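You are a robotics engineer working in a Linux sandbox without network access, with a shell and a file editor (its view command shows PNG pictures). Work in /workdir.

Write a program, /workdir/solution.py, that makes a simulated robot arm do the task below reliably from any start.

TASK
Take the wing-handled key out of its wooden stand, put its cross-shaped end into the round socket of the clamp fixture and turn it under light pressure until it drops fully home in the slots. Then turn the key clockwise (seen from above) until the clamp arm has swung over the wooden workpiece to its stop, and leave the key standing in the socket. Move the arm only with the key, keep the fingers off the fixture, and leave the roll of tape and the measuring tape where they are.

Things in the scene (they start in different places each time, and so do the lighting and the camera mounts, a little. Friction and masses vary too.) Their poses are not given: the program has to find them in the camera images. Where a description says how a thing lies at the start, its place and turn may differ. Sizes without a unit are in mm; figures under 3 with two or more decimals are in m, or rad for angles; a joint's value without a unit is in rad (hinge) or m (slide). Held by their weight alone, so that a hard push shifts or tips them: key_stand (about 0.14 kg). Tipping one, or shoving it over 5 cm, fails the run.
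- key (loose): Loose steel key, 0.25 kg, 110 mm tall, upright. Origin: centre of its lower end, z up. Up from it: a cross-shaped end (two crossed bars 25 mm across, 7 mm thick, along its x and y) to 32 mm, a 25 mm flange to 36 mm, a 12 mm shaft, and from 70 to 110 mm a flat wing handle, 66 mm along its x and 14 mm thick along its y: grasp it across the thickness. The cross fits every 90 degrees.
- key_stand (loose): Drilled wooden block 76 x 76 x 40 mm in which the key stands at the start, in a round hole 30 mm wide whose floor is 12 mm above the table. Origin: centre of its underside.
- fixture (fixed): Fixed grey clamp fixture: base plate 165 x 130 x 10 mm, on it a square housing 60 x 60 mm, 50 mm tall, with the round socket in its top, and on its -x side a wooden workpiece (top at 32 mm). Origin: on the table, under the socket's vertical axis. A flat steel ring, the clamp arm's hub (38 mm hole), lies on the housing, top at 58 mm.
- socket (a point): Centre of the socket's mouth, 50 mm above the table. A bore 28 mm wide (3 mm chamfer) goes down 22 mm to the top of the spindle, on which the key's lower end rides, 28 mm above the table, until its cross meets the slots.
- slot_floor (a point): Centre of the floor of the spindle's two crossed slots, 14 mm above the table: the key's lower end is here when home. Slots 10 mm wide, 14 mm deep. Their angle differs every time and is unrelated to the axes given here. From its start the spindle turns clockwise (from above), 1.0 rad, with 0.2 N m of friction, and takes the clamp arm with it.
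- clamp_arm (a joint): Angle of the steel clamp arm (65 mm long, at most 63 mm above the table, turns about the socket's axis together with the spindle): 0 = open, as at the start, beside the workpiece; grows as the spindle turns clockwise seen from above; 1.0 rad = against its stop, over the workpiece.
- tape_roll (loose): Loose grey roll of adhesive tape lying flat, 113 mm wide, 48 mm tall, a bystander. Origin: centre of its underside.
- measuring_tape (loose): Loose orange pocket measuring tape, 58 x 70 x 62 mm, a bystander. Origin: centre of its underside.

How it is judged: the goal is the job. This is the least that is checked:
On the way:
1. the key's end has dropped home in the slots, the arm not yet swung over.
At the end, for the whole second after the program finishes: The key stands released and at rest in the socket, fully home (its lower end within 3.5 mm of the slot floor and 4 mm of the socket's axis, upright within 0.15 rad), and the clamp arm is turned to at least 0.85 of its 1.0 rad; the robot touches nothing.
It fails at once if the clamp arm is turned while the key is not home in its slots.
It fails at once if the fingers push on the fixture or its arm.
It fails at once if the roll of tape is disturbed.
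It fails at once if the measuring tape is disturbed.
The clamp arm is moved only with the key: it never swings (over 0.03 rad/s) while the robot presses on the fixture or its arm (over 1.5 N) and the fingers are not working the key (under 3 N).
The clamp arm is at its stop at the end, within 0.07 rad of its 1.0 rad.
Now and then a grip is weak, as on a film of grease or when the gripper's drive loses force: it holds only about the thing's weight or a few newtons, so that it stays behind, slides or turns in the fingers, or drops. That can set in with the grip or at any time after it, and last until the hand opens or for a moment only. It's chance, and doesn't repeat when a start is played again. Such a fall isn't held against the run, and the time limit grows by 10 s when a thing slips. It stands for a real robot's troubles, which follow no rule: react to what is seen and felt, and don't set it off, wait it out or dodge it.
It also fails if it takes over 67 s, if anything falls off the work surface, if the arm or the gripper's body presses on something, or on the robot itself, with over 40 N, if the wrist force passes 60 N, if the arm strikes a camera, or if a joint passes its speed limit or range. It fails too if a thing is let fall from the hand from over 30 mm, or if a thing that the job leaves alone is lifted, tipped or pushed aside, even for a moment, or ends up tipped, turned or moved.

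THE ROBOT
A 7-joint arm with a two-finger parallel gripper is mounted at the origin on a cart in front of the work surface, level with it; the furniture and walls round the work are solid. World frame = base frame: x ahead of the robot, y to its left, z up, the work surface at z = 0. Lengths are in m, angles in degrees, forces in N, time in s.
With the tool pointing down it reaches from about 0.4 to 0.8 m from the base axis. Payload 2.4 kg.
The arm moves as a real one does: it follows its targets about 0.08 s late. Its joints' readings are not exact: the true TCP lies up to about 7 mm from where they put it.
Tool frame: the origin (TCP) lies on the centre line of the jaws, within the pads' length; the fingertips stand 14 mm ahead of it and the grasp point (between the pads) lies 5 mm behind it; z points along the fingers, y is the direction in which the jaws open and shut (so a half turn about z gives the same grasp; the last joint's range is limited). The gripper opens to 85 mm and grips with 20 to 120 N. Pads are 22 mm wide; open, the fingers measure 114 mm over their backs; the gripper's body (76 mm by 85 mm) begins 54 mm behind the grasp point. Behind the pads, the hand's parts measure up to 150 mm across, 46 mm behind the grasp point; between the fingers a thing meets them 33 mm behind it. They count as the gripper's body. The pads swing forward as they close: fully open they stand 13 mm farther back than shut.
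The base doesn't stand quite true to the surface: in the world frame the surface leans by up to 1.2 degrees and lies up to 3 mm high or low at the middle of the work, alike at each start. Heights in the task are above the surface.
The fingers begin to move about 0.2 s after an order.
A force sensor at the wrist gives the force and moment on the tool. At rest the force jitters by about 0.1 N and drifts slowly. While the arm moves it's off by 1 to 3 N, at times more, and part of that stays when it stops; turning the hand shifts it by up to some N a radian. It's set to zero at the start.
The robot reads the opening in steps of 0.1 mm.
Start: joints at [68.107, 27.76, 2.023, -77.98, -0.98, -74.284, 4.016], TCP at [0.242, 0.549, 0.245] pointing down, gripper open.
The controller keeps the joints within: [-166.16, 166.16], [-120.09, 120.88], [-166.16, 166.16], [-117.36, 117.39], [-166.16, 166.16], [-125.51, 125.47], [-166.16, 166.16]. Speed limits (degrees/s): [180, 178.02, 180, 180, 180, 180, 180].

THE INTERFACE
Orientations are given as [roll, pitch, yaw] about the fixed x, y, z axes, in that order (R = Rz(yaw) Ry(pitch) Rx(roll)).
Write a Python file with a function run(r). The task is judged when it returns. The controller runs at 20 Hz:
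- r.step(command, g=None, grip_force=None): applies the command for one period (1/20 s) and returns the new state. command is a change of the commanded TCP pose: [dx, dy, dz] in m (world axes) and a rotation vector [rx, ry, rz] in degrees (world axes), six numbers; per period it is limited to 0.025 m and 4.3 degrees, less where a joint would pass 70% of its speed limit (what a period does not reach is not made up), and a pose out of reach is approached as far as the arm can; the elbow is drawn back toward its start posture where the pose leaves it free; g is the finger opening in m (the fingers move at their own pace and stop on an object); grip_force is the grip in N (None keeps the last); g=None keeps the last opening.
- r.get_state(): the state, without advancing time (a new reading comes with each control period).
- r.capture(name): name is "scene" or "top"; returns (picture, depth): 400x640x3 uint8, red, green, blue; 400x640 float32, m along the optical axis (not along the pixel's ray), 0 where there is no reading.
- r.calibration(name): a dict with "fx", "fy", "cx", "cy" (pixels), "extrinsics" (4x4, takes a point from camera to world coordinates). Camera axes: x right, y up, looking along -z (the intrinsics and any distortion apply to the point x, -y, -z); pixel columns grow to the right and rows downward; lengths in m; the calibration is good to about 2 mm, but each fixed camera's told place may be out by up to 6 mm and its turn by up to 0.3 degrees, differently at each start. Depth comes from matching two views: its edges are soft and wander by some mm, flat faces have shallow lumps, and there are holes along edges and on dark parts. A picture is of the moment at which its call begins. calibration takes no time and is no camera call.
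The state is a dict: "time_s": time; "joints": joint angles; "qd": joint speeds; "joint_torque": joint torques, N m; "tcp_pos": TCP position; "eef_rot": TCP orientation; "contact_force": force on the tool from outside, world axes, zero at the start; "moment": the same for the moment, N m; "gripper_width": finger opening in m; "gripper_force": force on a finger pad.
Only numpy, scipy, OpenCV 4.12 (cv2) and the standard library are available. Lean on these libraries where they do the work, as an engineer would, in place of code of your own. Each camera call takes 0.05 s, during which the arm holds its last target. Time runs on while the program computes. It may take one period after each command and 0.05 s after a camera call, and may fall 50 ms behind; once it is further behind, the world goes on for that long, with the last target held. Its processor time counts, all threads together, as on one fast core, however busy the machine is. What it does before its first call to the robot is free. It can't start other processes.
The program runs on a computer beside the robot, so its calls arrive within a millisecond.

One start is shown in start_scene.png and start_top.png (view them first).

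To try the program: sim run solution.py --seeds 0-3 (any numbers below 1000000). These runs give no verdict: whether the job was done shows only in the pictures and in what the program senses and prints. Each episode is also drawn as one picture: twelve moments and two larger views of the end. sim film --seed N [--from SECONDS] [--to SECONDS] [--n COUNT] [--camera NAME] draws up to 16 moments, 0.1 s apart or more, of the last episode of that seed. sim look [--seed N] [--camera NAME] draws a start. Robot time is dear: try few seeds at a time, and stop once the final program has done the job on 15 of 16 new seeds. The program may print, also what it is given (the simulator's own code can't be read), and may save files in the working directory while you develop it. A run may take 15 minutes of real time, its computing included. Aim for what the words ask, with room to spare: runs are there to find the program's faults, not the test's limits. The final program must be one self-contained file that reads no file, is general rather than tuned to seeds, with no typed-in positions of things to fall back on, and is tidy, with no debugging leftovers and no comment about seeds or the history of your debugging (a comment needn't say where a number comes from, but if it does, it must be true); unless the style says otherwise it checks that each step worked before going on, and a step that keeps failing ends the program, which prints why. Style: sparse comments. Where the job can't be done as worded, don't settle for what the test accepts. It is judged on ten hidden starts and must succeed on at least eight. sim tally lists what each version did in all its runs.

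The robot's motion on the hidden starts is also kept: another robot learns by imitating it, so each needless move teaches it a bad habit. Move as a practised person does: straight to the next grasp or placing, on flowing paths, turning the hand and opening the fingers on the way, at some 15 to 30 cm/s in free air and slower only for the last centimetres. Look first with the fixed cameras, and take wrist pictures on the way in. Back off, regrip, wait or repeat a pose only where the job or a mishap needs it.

View /workdir/start_scene.png

View /workdir/start_top.png

```bash
cd /workdir; ls -la; sim --help; python3 -c "import numpy, scipy, cv2; print(numpy.__version__, scipy.__version__, cv2.__version__)"; python3 -c "import matplotlib"; nproc
```

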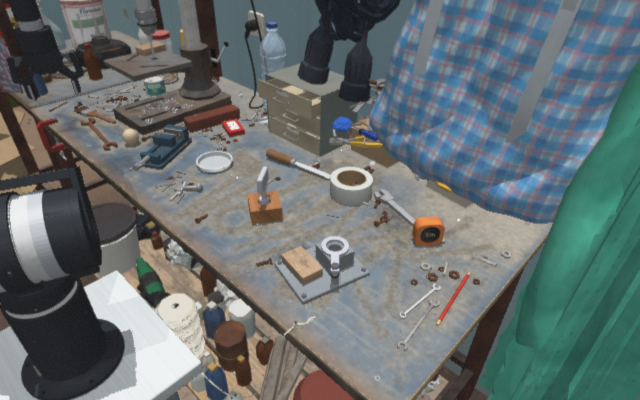

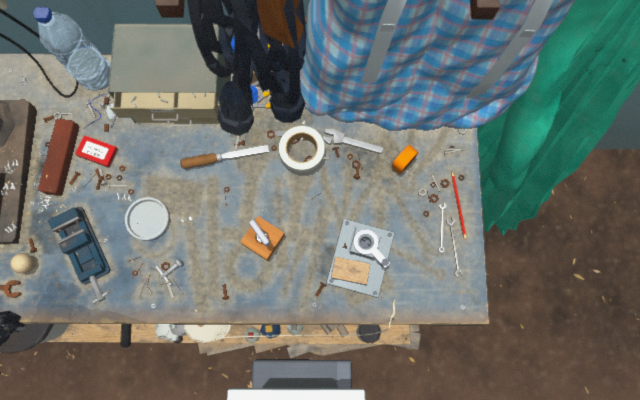

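```text
total 812
drwxr-xr-x  3 agent agent   4096 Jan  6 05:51 .
drwxr-xr-x 23 root  root    4096 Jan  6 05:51 ..
drwxr-xr-x  2 agent agent   4096 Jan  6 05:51 pics
-rw-r--r--  1 agent agent 402990 Jan  1  1970 start_scene.png
-rw-r--r--  1 agent agent 413671 Jan  1  1970 start_top.png
usage: sim [-h] {run,look,film,tally} ...

positional arguments:
  {run,look,film,tally}

options:
  -h, --help            show this help message and exit
2.3.5 1.16.1 4.12.0
4
Traceback (most recent call last):
  File "<string>", line 1, in <module>
    import matplotlib
ModuleNotFoundError: No module named 'matplotlib'
```

```bash
cd /workdir; sim run --help; sim look --help; sim film --help; sim tally --help; ls pics
cat > grab.py <<'E'
import numpy as np, pickle, time
def run(r):
    s=r.get_state(); print(s)
    d={'state':s}
    for n in ('top','scene'):
        d[n]=[r.capture(n) for _ in range(4)]
        d[n+'_cal']=r.calibration(n)
        print(d[n+'_cal'])
    pickle.dump(d,open('data_%d.pkl'%int(time.time()*1000),'wb'))
E
sim run grab.py --seeds 0-0; ls
```

```text
usage: sim run [-h] [--seeds SEEDS] [--film] program

positional arguments:
  program

options:
  -h, --help     show this help message and exit
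  --seeds SEEDS
  --film
usage: sim look [-h] [--seed SEED] [--camera CAMERA]

options:
  -h, --help       show this help message and exit
  --seed SEED
  --camera CAMERA
usage: sim film [-h] [--seed SEED] [--from START] [--to STOP] [--n N]
                [--camera CAMERA]

options:
  -h, --help       show this help message and exit
  --seed SEED
  --from START
  --to STOP
  --n N
  --camera CAMERA
usage: sim tally [-h] [program]

positional arguments:
  program

options:
  -h, --help  show this help message and exit
seed 0: ran (1.7 s)
  peaks (forces smoothed over 0.04 s; joint_speed as a share of its limit): {'wrist_N': 0.02, 'joint_speed': 0.0}
  printed:
    {'time_s': 0.0, 'joints': array([ 68.10636044,  27.76084894,   2.02645291, -78.02899095,
            -0.97466478, -74.28400018,   4.01660251]), 'qd': array([-0.1334723 , -0.0759222 , -0.1194262 , -0.03028304,  0.0679883 ,
            0.21668058,  0.01367988]), 'joint_torque': array([ 2.40944905e-01, -3.93497294e+01, -1.46609960e+00,  1.42125236e+01,
           -6.17111319e-01, -4.90522620e-03,  2.80680291e-02]), 'tcp_pos': array([0.24215719, 0.54855183, 0.24490548]), 'eef_rot': array([-1.79998194e+02,  5.71368443e-02,  6.61830053e+01]), 'contact_force': array([0., 0., 0.]), 'moment': array([-0.00405777, -0.00262471, -0.00610352]), 'gripper_force': 0.0, 'gripper_width': 0.085384}
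    {'fx': 550.9639240736086, 'fy': 550.9639240736086, 'cx': 314.6435527741938, 'cy': 202.36752359047276, 'extrinsics': array([[-0.00421165,  0.97501465, -0.22210066,  0.30280318],
           [-0.9999878 , -0.00467982, -0.00158168, -0.033137  ],
           [-0.00258156,  0.22209129,  0.97502246,  1.34627671],
           [ 0.        ,  0.        ,  0.        ,  1.        ]])}
    {'fx': 432.1277418633688, 'fy': 432.1277418633688, 'cx': 319.42506814333785, 'cy': 203.2608393491625, 'extrinsics': array([[ 0.66907394,  0.43848947, -0.60005587, -0.04982096],
           [-0.74279571,  0.36805383, -0.55927713, -0.63728866],
           [-0.02438428,  0.81991668,  0.57196332,  0.65217168],
           [ 0.        ,  0.        ,  0.        ,  1.        ]])}
1 run
data_1799214725499.pkl
grab.py
pics
start_scene.png
start_top.png
```

```bash
cd /workdir; mkdir -p data; mv data_*.pkl data/s0.pkl; for i in 1 2 3 4 5 6 7; do sim run grab.py --seeds $i-$i >/dev/null; mv data_*.pkl data/s$i.pkl; done; ls data pics
cat > viz.py <<'E'
import numpy as np, pickle, cv2, sys
def cloud(dep,c):
    v,u=np.mgrid[:400,:640]
    p=np.stack([(u-c['cx'])/c['fx']*dep,-(v-c['cy'])/c['fy']*dep,-dep],-1)
    T=c['extrinsics']; return p@T[:3,:3].T+T[:3,3]
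if __name__=='__main__':
    ims=[]
    for i in range(8):
        d=pickle.load(open(f'data/s{i}.pkl','rb'))
        ims.append(d['top'][0][0][80:340,130:510,::-1])
    cv2.imwrite('o.png',np.vstack([np.hstack(ims[:4]),np.hstack(ims[4:])]))
    d=pickle.load(open(f'data/s0.pkl','rb'))
    rows=[]
    for n,(x0,y0) in (('top',(225,180)),('scene',(220,155))):
        im,dep=d[n][0]
        P=cloud(dep,d[n+'_cal'])
        h=cv2.applyColorMap(np.clip((P[...,2]+.01)/.14*255,0,255).astype(np.uint8),cv2.COLORMAP_TURBO); h[dep==0]=0
        rows.append(np.hstack([cv2.resize(a[y0:y0+150,x0:x0+190],None,fx=4.5,fy=4.5,interpolation=cv2.INTER_NEAREST) for a in (im[...,::-1],h)]))
        print(np.abs(d[n][0][1]-d[n][1][1])[y0:y0+150,x0:x0+190].std(), np.median(np.abs(d[n][0][1]-d[n][1][1])[y0:y0+150,x0:x0+190]))
    cv2.imwrite('o2.png',np.vstack(rows))
E
python3 viz.py
```

View /workdir/o.png

View /workdir/o2.png

```text
data:
s0.pkl
s1.pkl
s2.pkl
s3.pkl
s4.pkl
s5.pkl
s6.pkl
s7.pkl

pics:
0.16453719 0.002750516
0.15334766 0.0021218956
```

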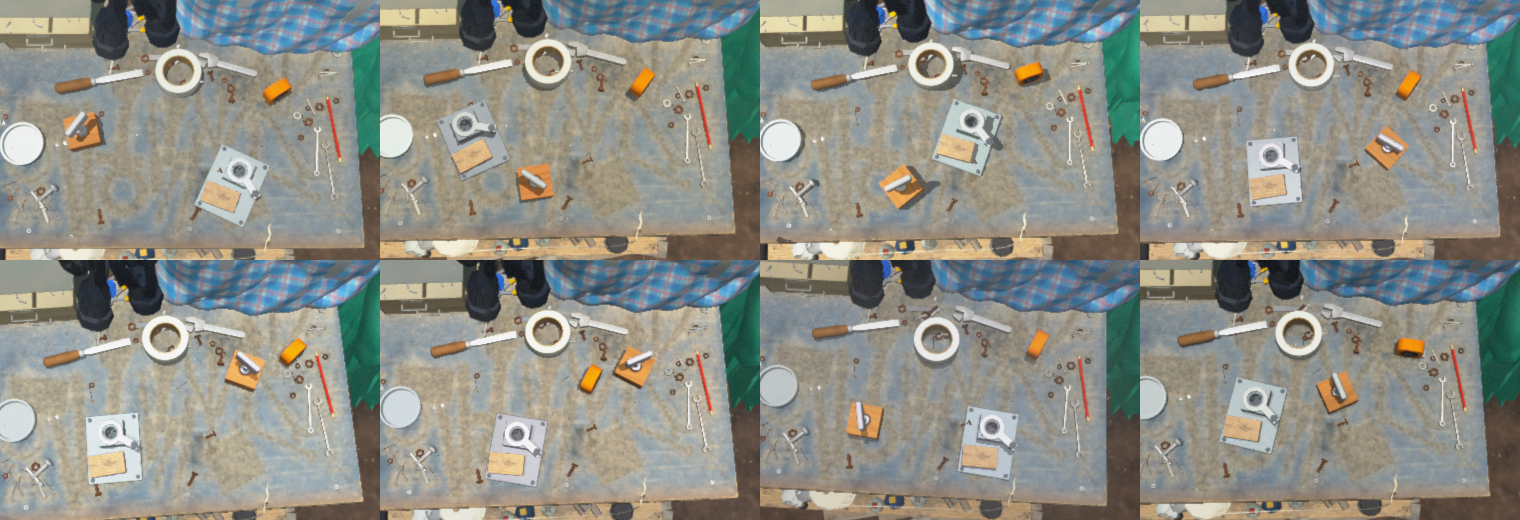

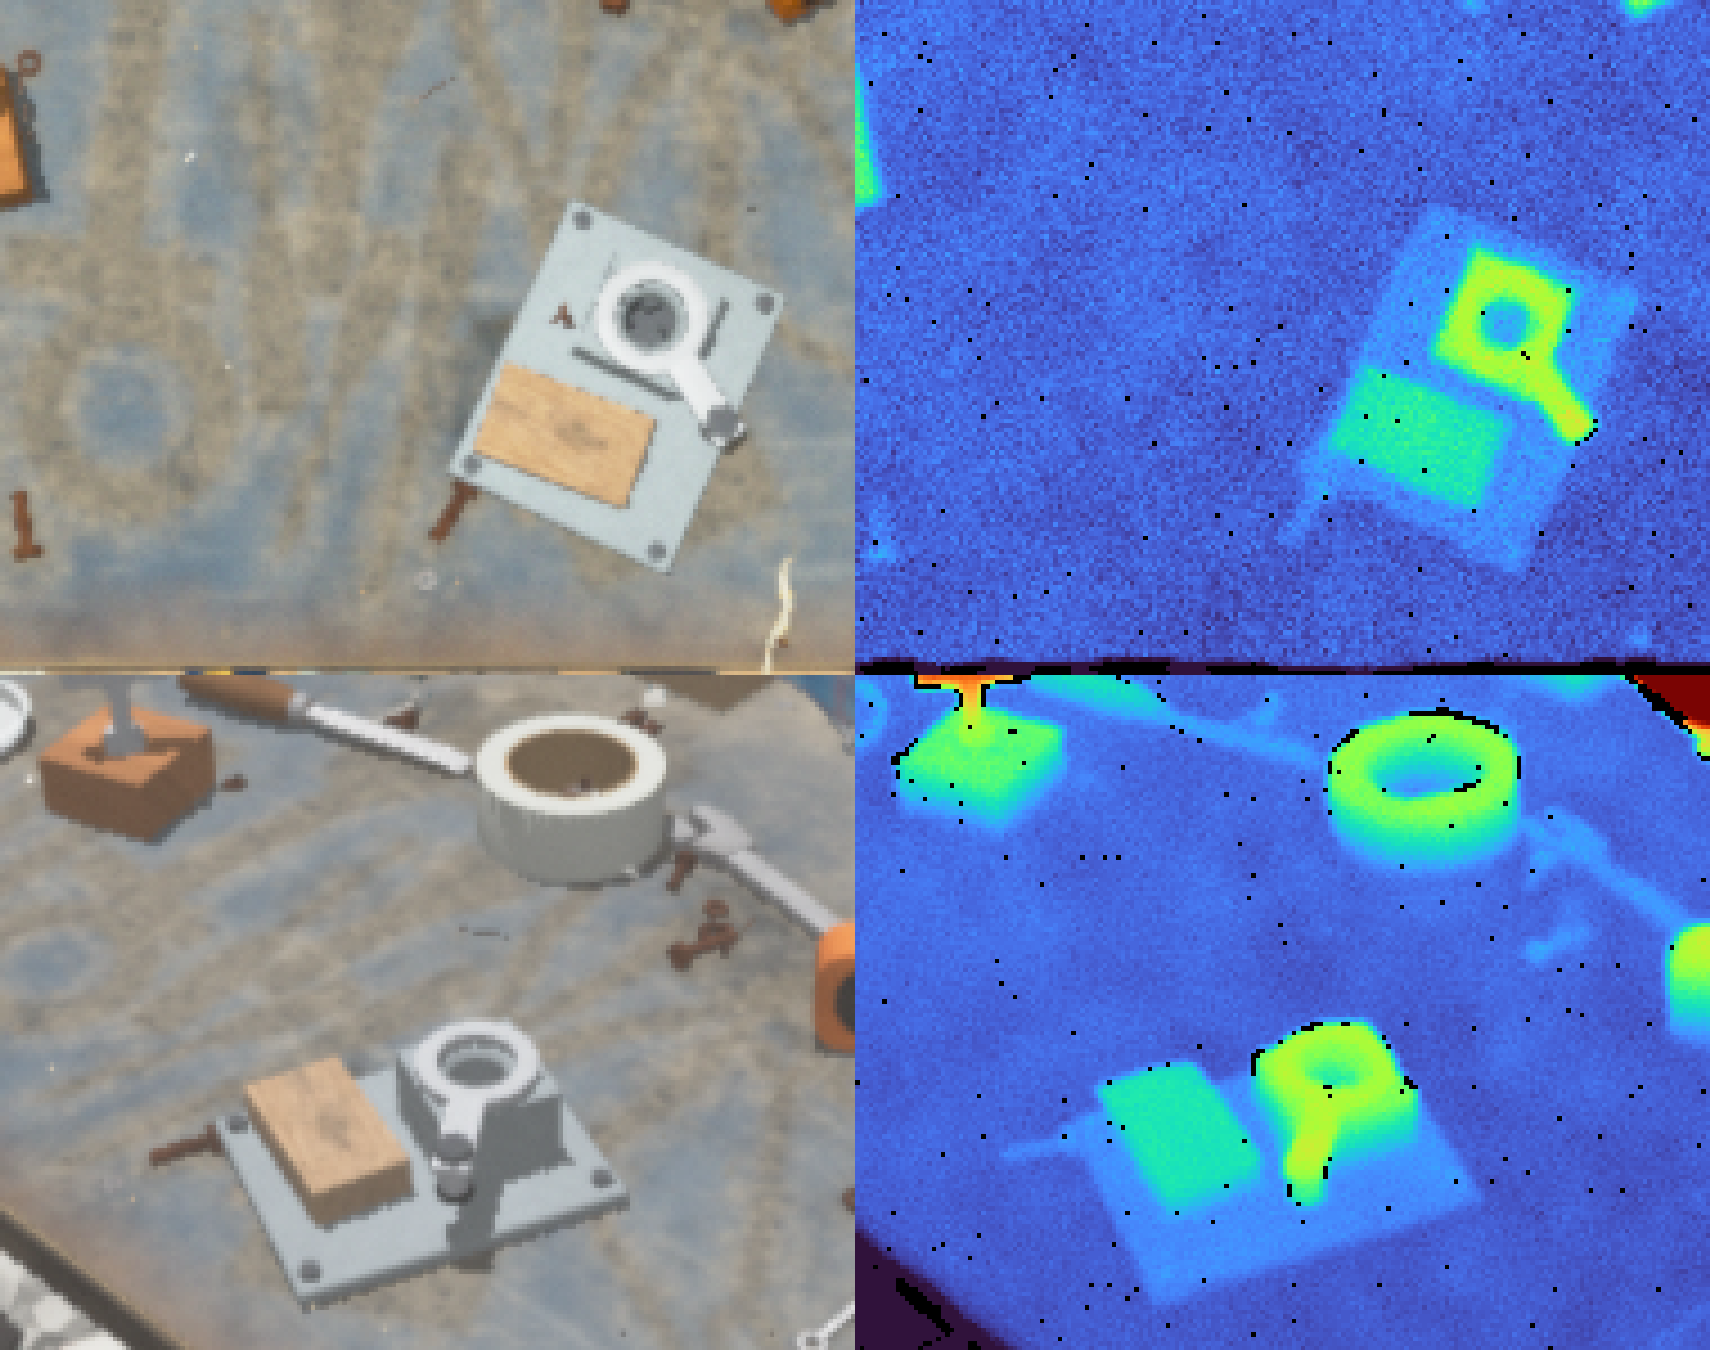

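```bash
cd /workdir; cat > v2.py <<'E'
from viz import *
def plane(P):
    q=P.reshape(-1,3); q=q[(q[:,0]>.4)&(q[:,0]<.75)&(abs(q[:,1])<.35)&(abs(q[:,2])<.025)]
    A=np.c_[q[:,0]-.58,q[:,1],np.ones(len(q))]; m=np.ones(len(q),bool)
    for t in (.012,.006,.004,.004):
        c=np.linalg.lstsq(A[m],q[m,2],rcond=None)[0]; m=abs(A@c-q[:,2])<t
    return c,(A@c-q[:,2])[m].std()
tiles=[]
for i in range(8):
    d=pickle.load(open(f'data/s{i}.pkl','rb'))
    row=[];
    for n in ('top','scene'):
        D=np.array([x[1] for x in d[n]]); dep=D.sum(0)/np.maximum((D>0).sum(0),1)
        P=cloud(dep,d[n+'_cal']); c,s=plane(P)
        h=P[...,2]-((P[...,0]-.58)*c[0]+P[...,1]*c[1]+c[2])
        m=(dep>0)&(P[...,0]>.38)&(P[...,0]<.72)&(abs(P[...,1])<.32)&(h>.075)&(h<.125)
        q=P[m]; ctr=np.median(q,0); m&=np.linalg.norm(P-ctr,axis=2)<.05
        t=m&(h>.102)
        print(i,n,np.degrees(c[:2]).round(2),(c[2]*1e3).round(1),(s*1e3).round(2),'key',(P[t].mean(0)*1e3).round(1),t.sum(), d[n+'_cal']['extrinsics'][:3,3].round(3))
        v,u=np.argwhere(m).mean(0).astype(int); v+=8
        hh=cv2.applyColorMap(np.clip((h+.01)/.14*255,0,255).astype(np.uint8),cv2.COLORMAP_TURBO); hh[dep==0]=0
        row+=[cv2.resize(a[v-30:v+30,u-30:u+30],None,fx=4,fy=4,interpolation=cv2.INTER_NEAREST) for a in (d[n][0][0][...,::-1],hh)]
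    tiles.append(np.vstack(row))
cv2.imwrite('o.png',np.hstack(tiles))
E
python3 v2.py
```

View /workdir/o.png

```text
0 top [0.46 0.22] 7.1 1.66 key [579.  216.6 122.7] 165 [ 0.303 -0.033  1.346]
0 scene [0.3  0.46] 7.1 1.15 key [572.7 213.3 120.1] 174 [-0.05  -0.637  0.652]
1 top [0.46 0.42] -0.0 1.64 key [423.2  25.2 115. ] 150 [ 0.303 -0.044  1.342]
1 scene [0.61 0.41] 0.2 1.12 key [427.3  11.2 114.8] 120 [-0.034 -0.619  0.655]
2 top [0.52 0.35] 4.2 1.68 key [429.1  67.6 119.4] 160 [ 0.289 -0.051  1.37 ]
2 scene [0.61 0.47] 3.8 1.16 key [419.2  64.8 115.3] 228 [-0.055 -0.638  0.661]
3 top [0.34 0.02] 5.3 1.7 key [ 515.8 -192.5  121.4] 174 [ 0.304 -0.052  1.366]
3 scene [0.63 0.07] 1.9 1.17 key [ 509.  -194.7  115.3] 179 [-0.045 -0.626  0.665]
4 top [0.38 0.25] -4.0 1.65 key [ 625.  -199.2  111.1] 189 [ 0.305 -0.046  1.338]
4 scene [0.43 0.15] 2.5 1.16 key [ 621.  -206.5  117.4] 142 [-0.039 -0.615  0.677]
5 top [0.45 0.26] -1.7 1.69 key [ 624.3 -219.4  113.6] 149 [ 0.279 -0.046  1.368]
5 scene [0.52 0.06] 1.6 1.17 key [ 627.5 -224.1  114.2] 293 [-0.043 -0.61   0.654]
6 top [0.53 0.09] 6.6 1.68 key [470.8 134.3 121.3] 141 [ 0.287 -0.064  1.369]
6 scene [0.67 0.18] 3.7 1.14 key [469.7 139.9 115.7] 185 [-0.032 -0.61   0.678]
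7 top [0.86 0.3 ] 2.2 1.68 key [550.9 -95.1 117.4] 154 [ 0.304 -0.035  1.339]
7 scene [0.43 0.34] 2.4 1.18 key [ 543.4 -102.   116.3] 151 [-0.064 -0.631  0.649]
```

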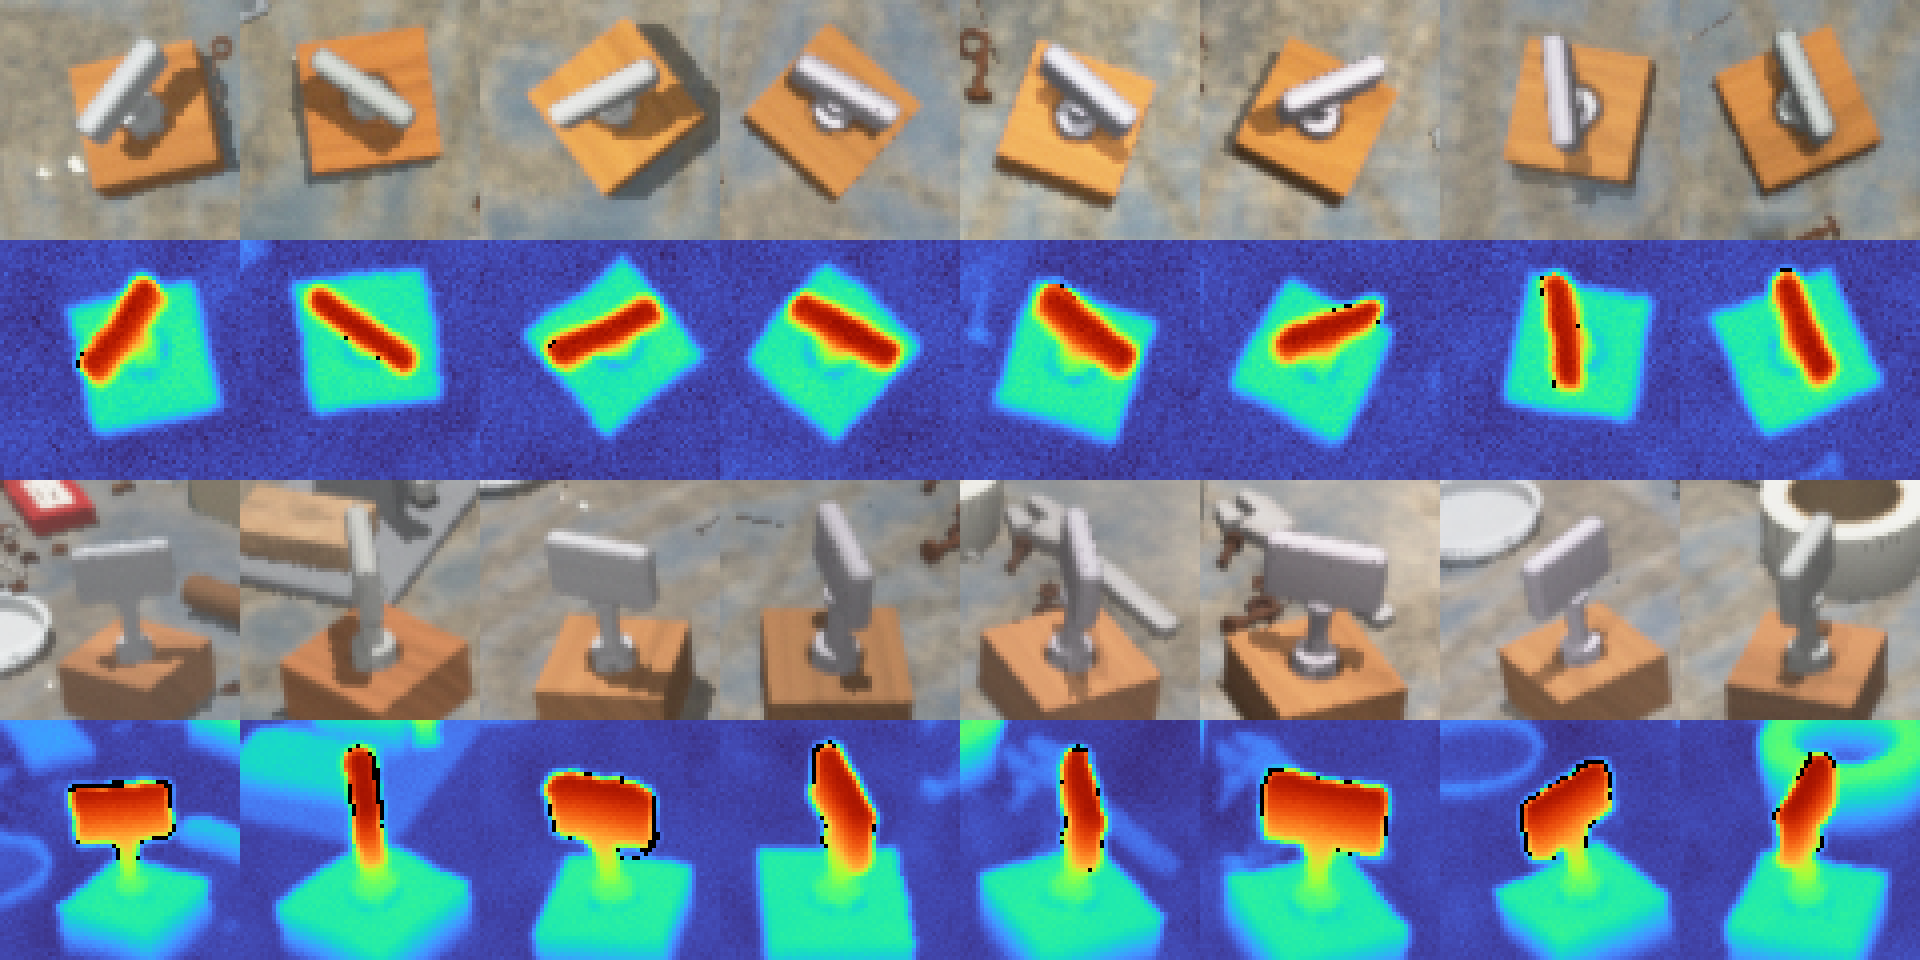

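```bash
cd /workdir; cat > probe.py <<'E'
import numpy as np, pickle, time, cv2
from scipy.spatial.transform import Rotation as Rot
def cloud(dep,c):
    v,u=np.mgrid[:400,:640]
    p=np.stack([(u-c['cx'])/c['fx']*dep,-(v-c['cy'])/c['fy']*dep,-dep],-1)
    T=c['extrinsics']; return p@T[:3,:3].T+T[:3,3]
def plane(P):
    q=P[::3,::3].reshape(-1,3); q=q[(q[:,0]>.4)&(q[:,0]<.75)&(abs(q[:,1])<.35)&(abs(q[:,2])<.025)]
    A=np.c_[q[:,0]-.58,q[:,1],np.ones(len(q))]; m=np.ones(len(q),bool)
    for t in (.012,.006,.004,.004):
        c=np.linalg.lstsq(A[m],q[m,2],rcond=None)[0]; m=abs(A@c-q[:,2])<t
    return c
def run(r):
    d={'log':[],'pics':[]}
    keys=[];pl=[]
    for n in ('top','scene'):
        d[n]=[r.capture(n) for _ in range(2)]; d[n+'_cal']=r.calibration(n)
        dep=d[n][0][1]; P=cloud(dep,d[n+'_cal']); c=plane(P); pl.append(c)
        h=P[...,2]-((P[...,0]-.58)*c[0]+P[...,1]*c[1]+c[2])
        m=(dep>0)&(P[...,0]>.38)&(P[...,0]<.72)&(abs(P[...,1])<.32)&(h>.10)&(h<.128)
        q=P[m]; q=q[np.linalg.norm(q-np.median(q,0),axis=1)<.05]; keys.append(q.mean(0))
        if n=='top':
            v=np.linalg.svd(q[:,:2]-q[:,:2].mean(0),full_matrices=False)[2][0]; yaw=np.degrees(np.arctan2(v[1],v[0])); yaw=(yaw+70)%180-70
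    c=np.mean(pl,0); k=np.mean(keys,0); z0=(k[0]-.58)*c[0]+k[1]*c[1]+c[2]
    s=r.get_state(); cur=dict(p=s['tcp_pos'].copy(),yaw=s['eef_rot'][2])
    def step(dp,dy,g=None,f=None):
        s=r.step(np.r_[dp,0,0,dy],g,f); cur['p']=cur['p']+dp; cur['yaw']+=dy
        d['log'].append((cur['p'].copy(),cur['yaw'],s)); return s
    def pic(tag):
        d['pics'].append((tag,r.get_state(),r.capture('scene')))
    def move(p,y,T,g=None,pics=()):
        n=int(T*20); t=np.linspace(0,1,n+1); u=np.diff(t**3*(10-15*t+6*t*t)); dp=np.array(p)-cur['p']; dy=y-cur['yaw']
        for i,a in enumerate(u):
            step(dp*a,dy*a,g)
            if i in pics: pic('mv')
    def wait(n,g=None,f=None):
        for _ in range(n): step(np.zeros(3),0,g,f)
    move([k[0],k[1],z0+.17],yaw,2.6,.05,(35,42)); wait(8); pic('hover')
    d['pics'].append(('top',r.get_state(),r.capture('top')))
    move([k[0],k[1],z0+.099],yaw,.9); wait(5); pic('low')
    wait(25,0.,60); pic('grip')
    p=cur['p'].copy()
    for i in range(40):
        s=step(np.array([0,0,-.0002]),0)
        if s['contact_force'][2]>15: break
    wait(8)
    move(p+[0,0,.07],yaw,1.); wait(10); pic('lift')
    for a in (45,90):
        move(cur['p'],yaw+a*(-1 if yaw>20 else 1),1.2); wait(8); pic('turn')
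    pickle.dump(d,open('data_x.pkl','wb'))
E
sim run probe.py --seeds 3-3; mv data_x.pkl data/p3.pkl
cat > v3.py <<'E'
from viz import *
np.set_printoptions(suppress=True,linewidth=200,precision=2)
d=pickle.load(open(sys.argv[1],'rb'))
for p,y,s in d['log']:
    print('%.2f'%s['time_s'],p*1e3,(s['tcp_pos']-p)*1e3,'%.1f %.1f'%(y,s['eef_rot'][2]),s['contact_force'],s['moment']*1e3,'%.1f %.1f'%(s['gripper_width']*1e3,s['gripper_force']),'%.0f'%s['joints'][6])
tiles=[]
for tag,s,(im,dep) in d['pics']:
    c=d['top_cal' if tag=='top' else 'scene_cal']; T=c['extrinsics']; q=(s['tcp_pos']-T[:3,3])@T[:3,:3]
    u=int(c['cx']+c['fx']*q[0]/-q[2]); v=int(c['cy']-c['fy']*q[1]/-q[2])
    hh=cv2.applyColorMap(np.clip((dep+q[2]+.08)/.16*255,0,255).astype(np.uint8),cv2.COLORMAP_TURBO); hh[dep==0]=0
    tiles.append(np.vstack([cv2.resize(cv2.getRectSubPix(np.ascontiguousarray(a),(91,111),(u,v)),None,fx=4,fy=4,interpolation=cv2.INTER_NEAREST) for a in (im[...,::-1],hh)]))
while len(tiles)%5: tiles.append(tiles[0]*0)
cv2.imwrite('o.png',np.vstack([np.hstack(tiles[i:i+5]) for i in range(0,len(tiles),5)]))
E
python3 v3.py data/p3.pkl | awk 'NR%2==0'
```

View /workdir/o.png

```text
seed 3: stopped at 4.02 s: the force at the wrist passed 60 N (4.02 s)
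  peaks (forces smoothed over 0.04 s; joint_speed as a share of its limit): {'wrist_N': 61.87, 'joint_speed': 0.39}
seed 3 drawn, picture: /workdir/pics/film_9_3.png
1 run
mv: cannot stat 'data_x.pkl': No such file or directory
Traceback (most recent call last):
  File "/workdir/v3.py", line 3, in <module>
    d=pickle.load(open(sys.argv[1],'rb'))
                  ~~~~^^^^^^^^^^^^^^^^^^
FileNotFoundError: [Errno 2] No such file or directory: 'data/p3.pkl'
```

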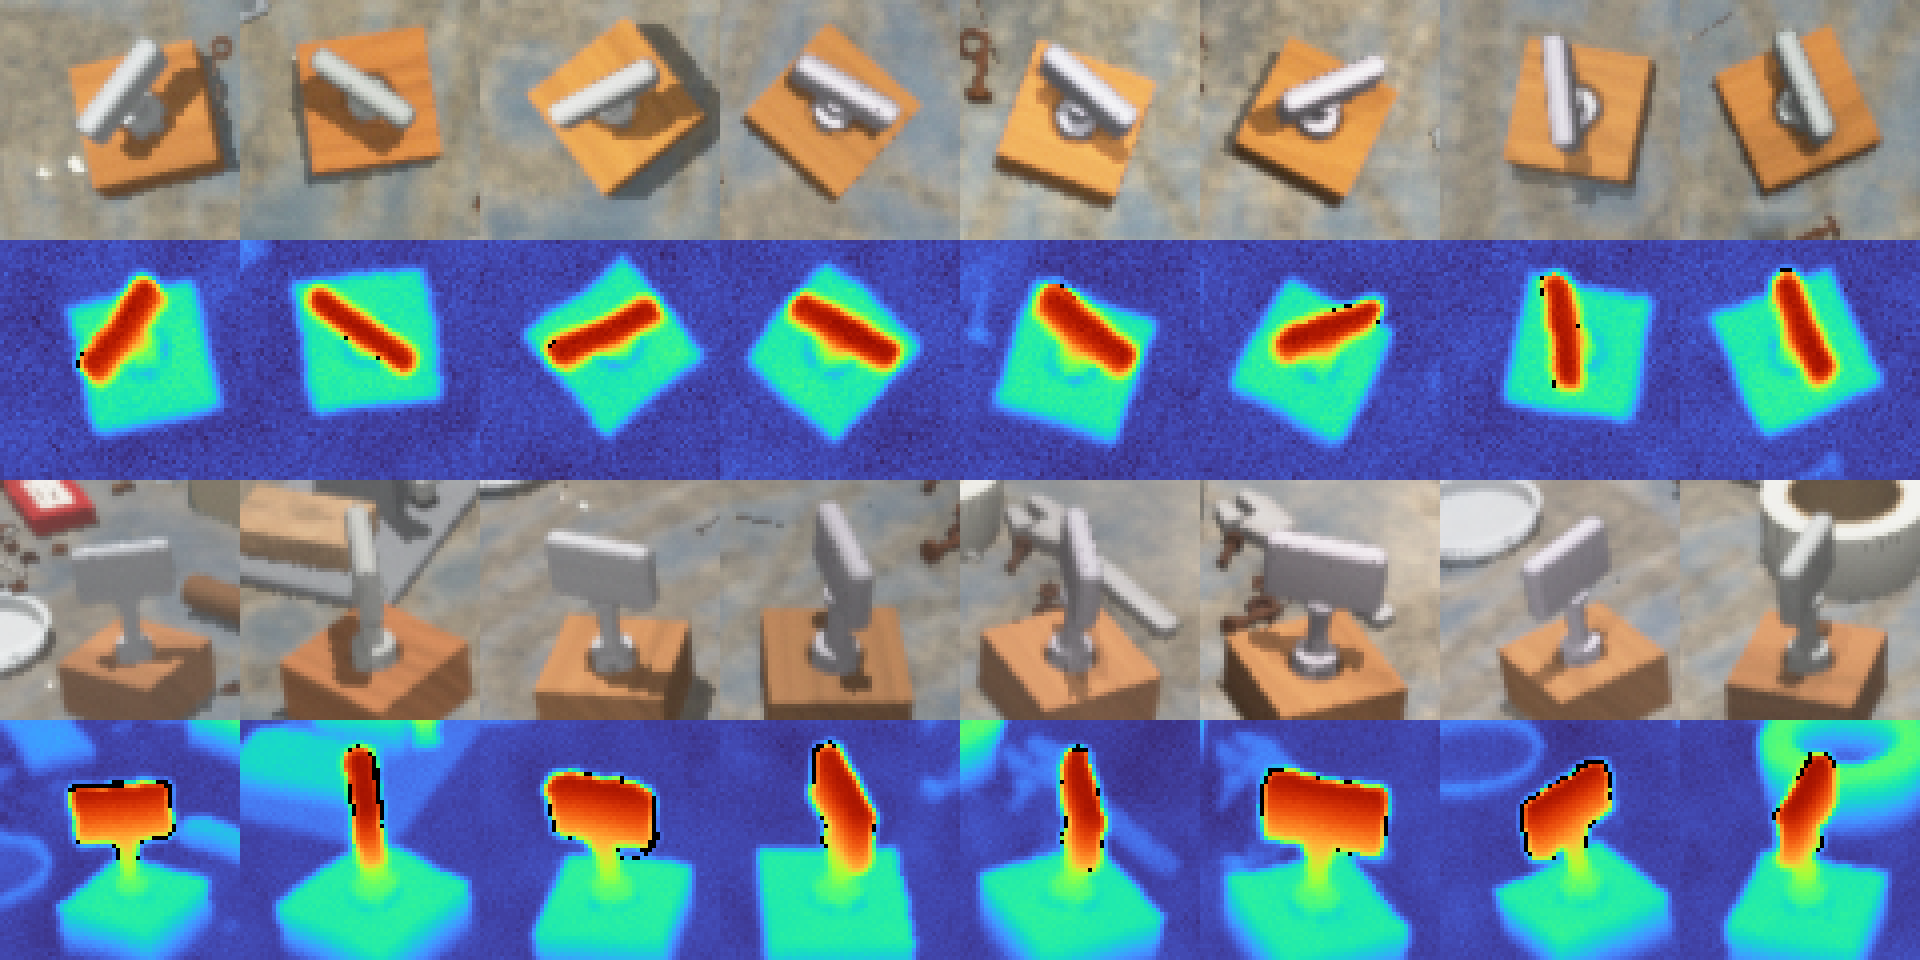

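View /workdir/pics/film_9_3.png

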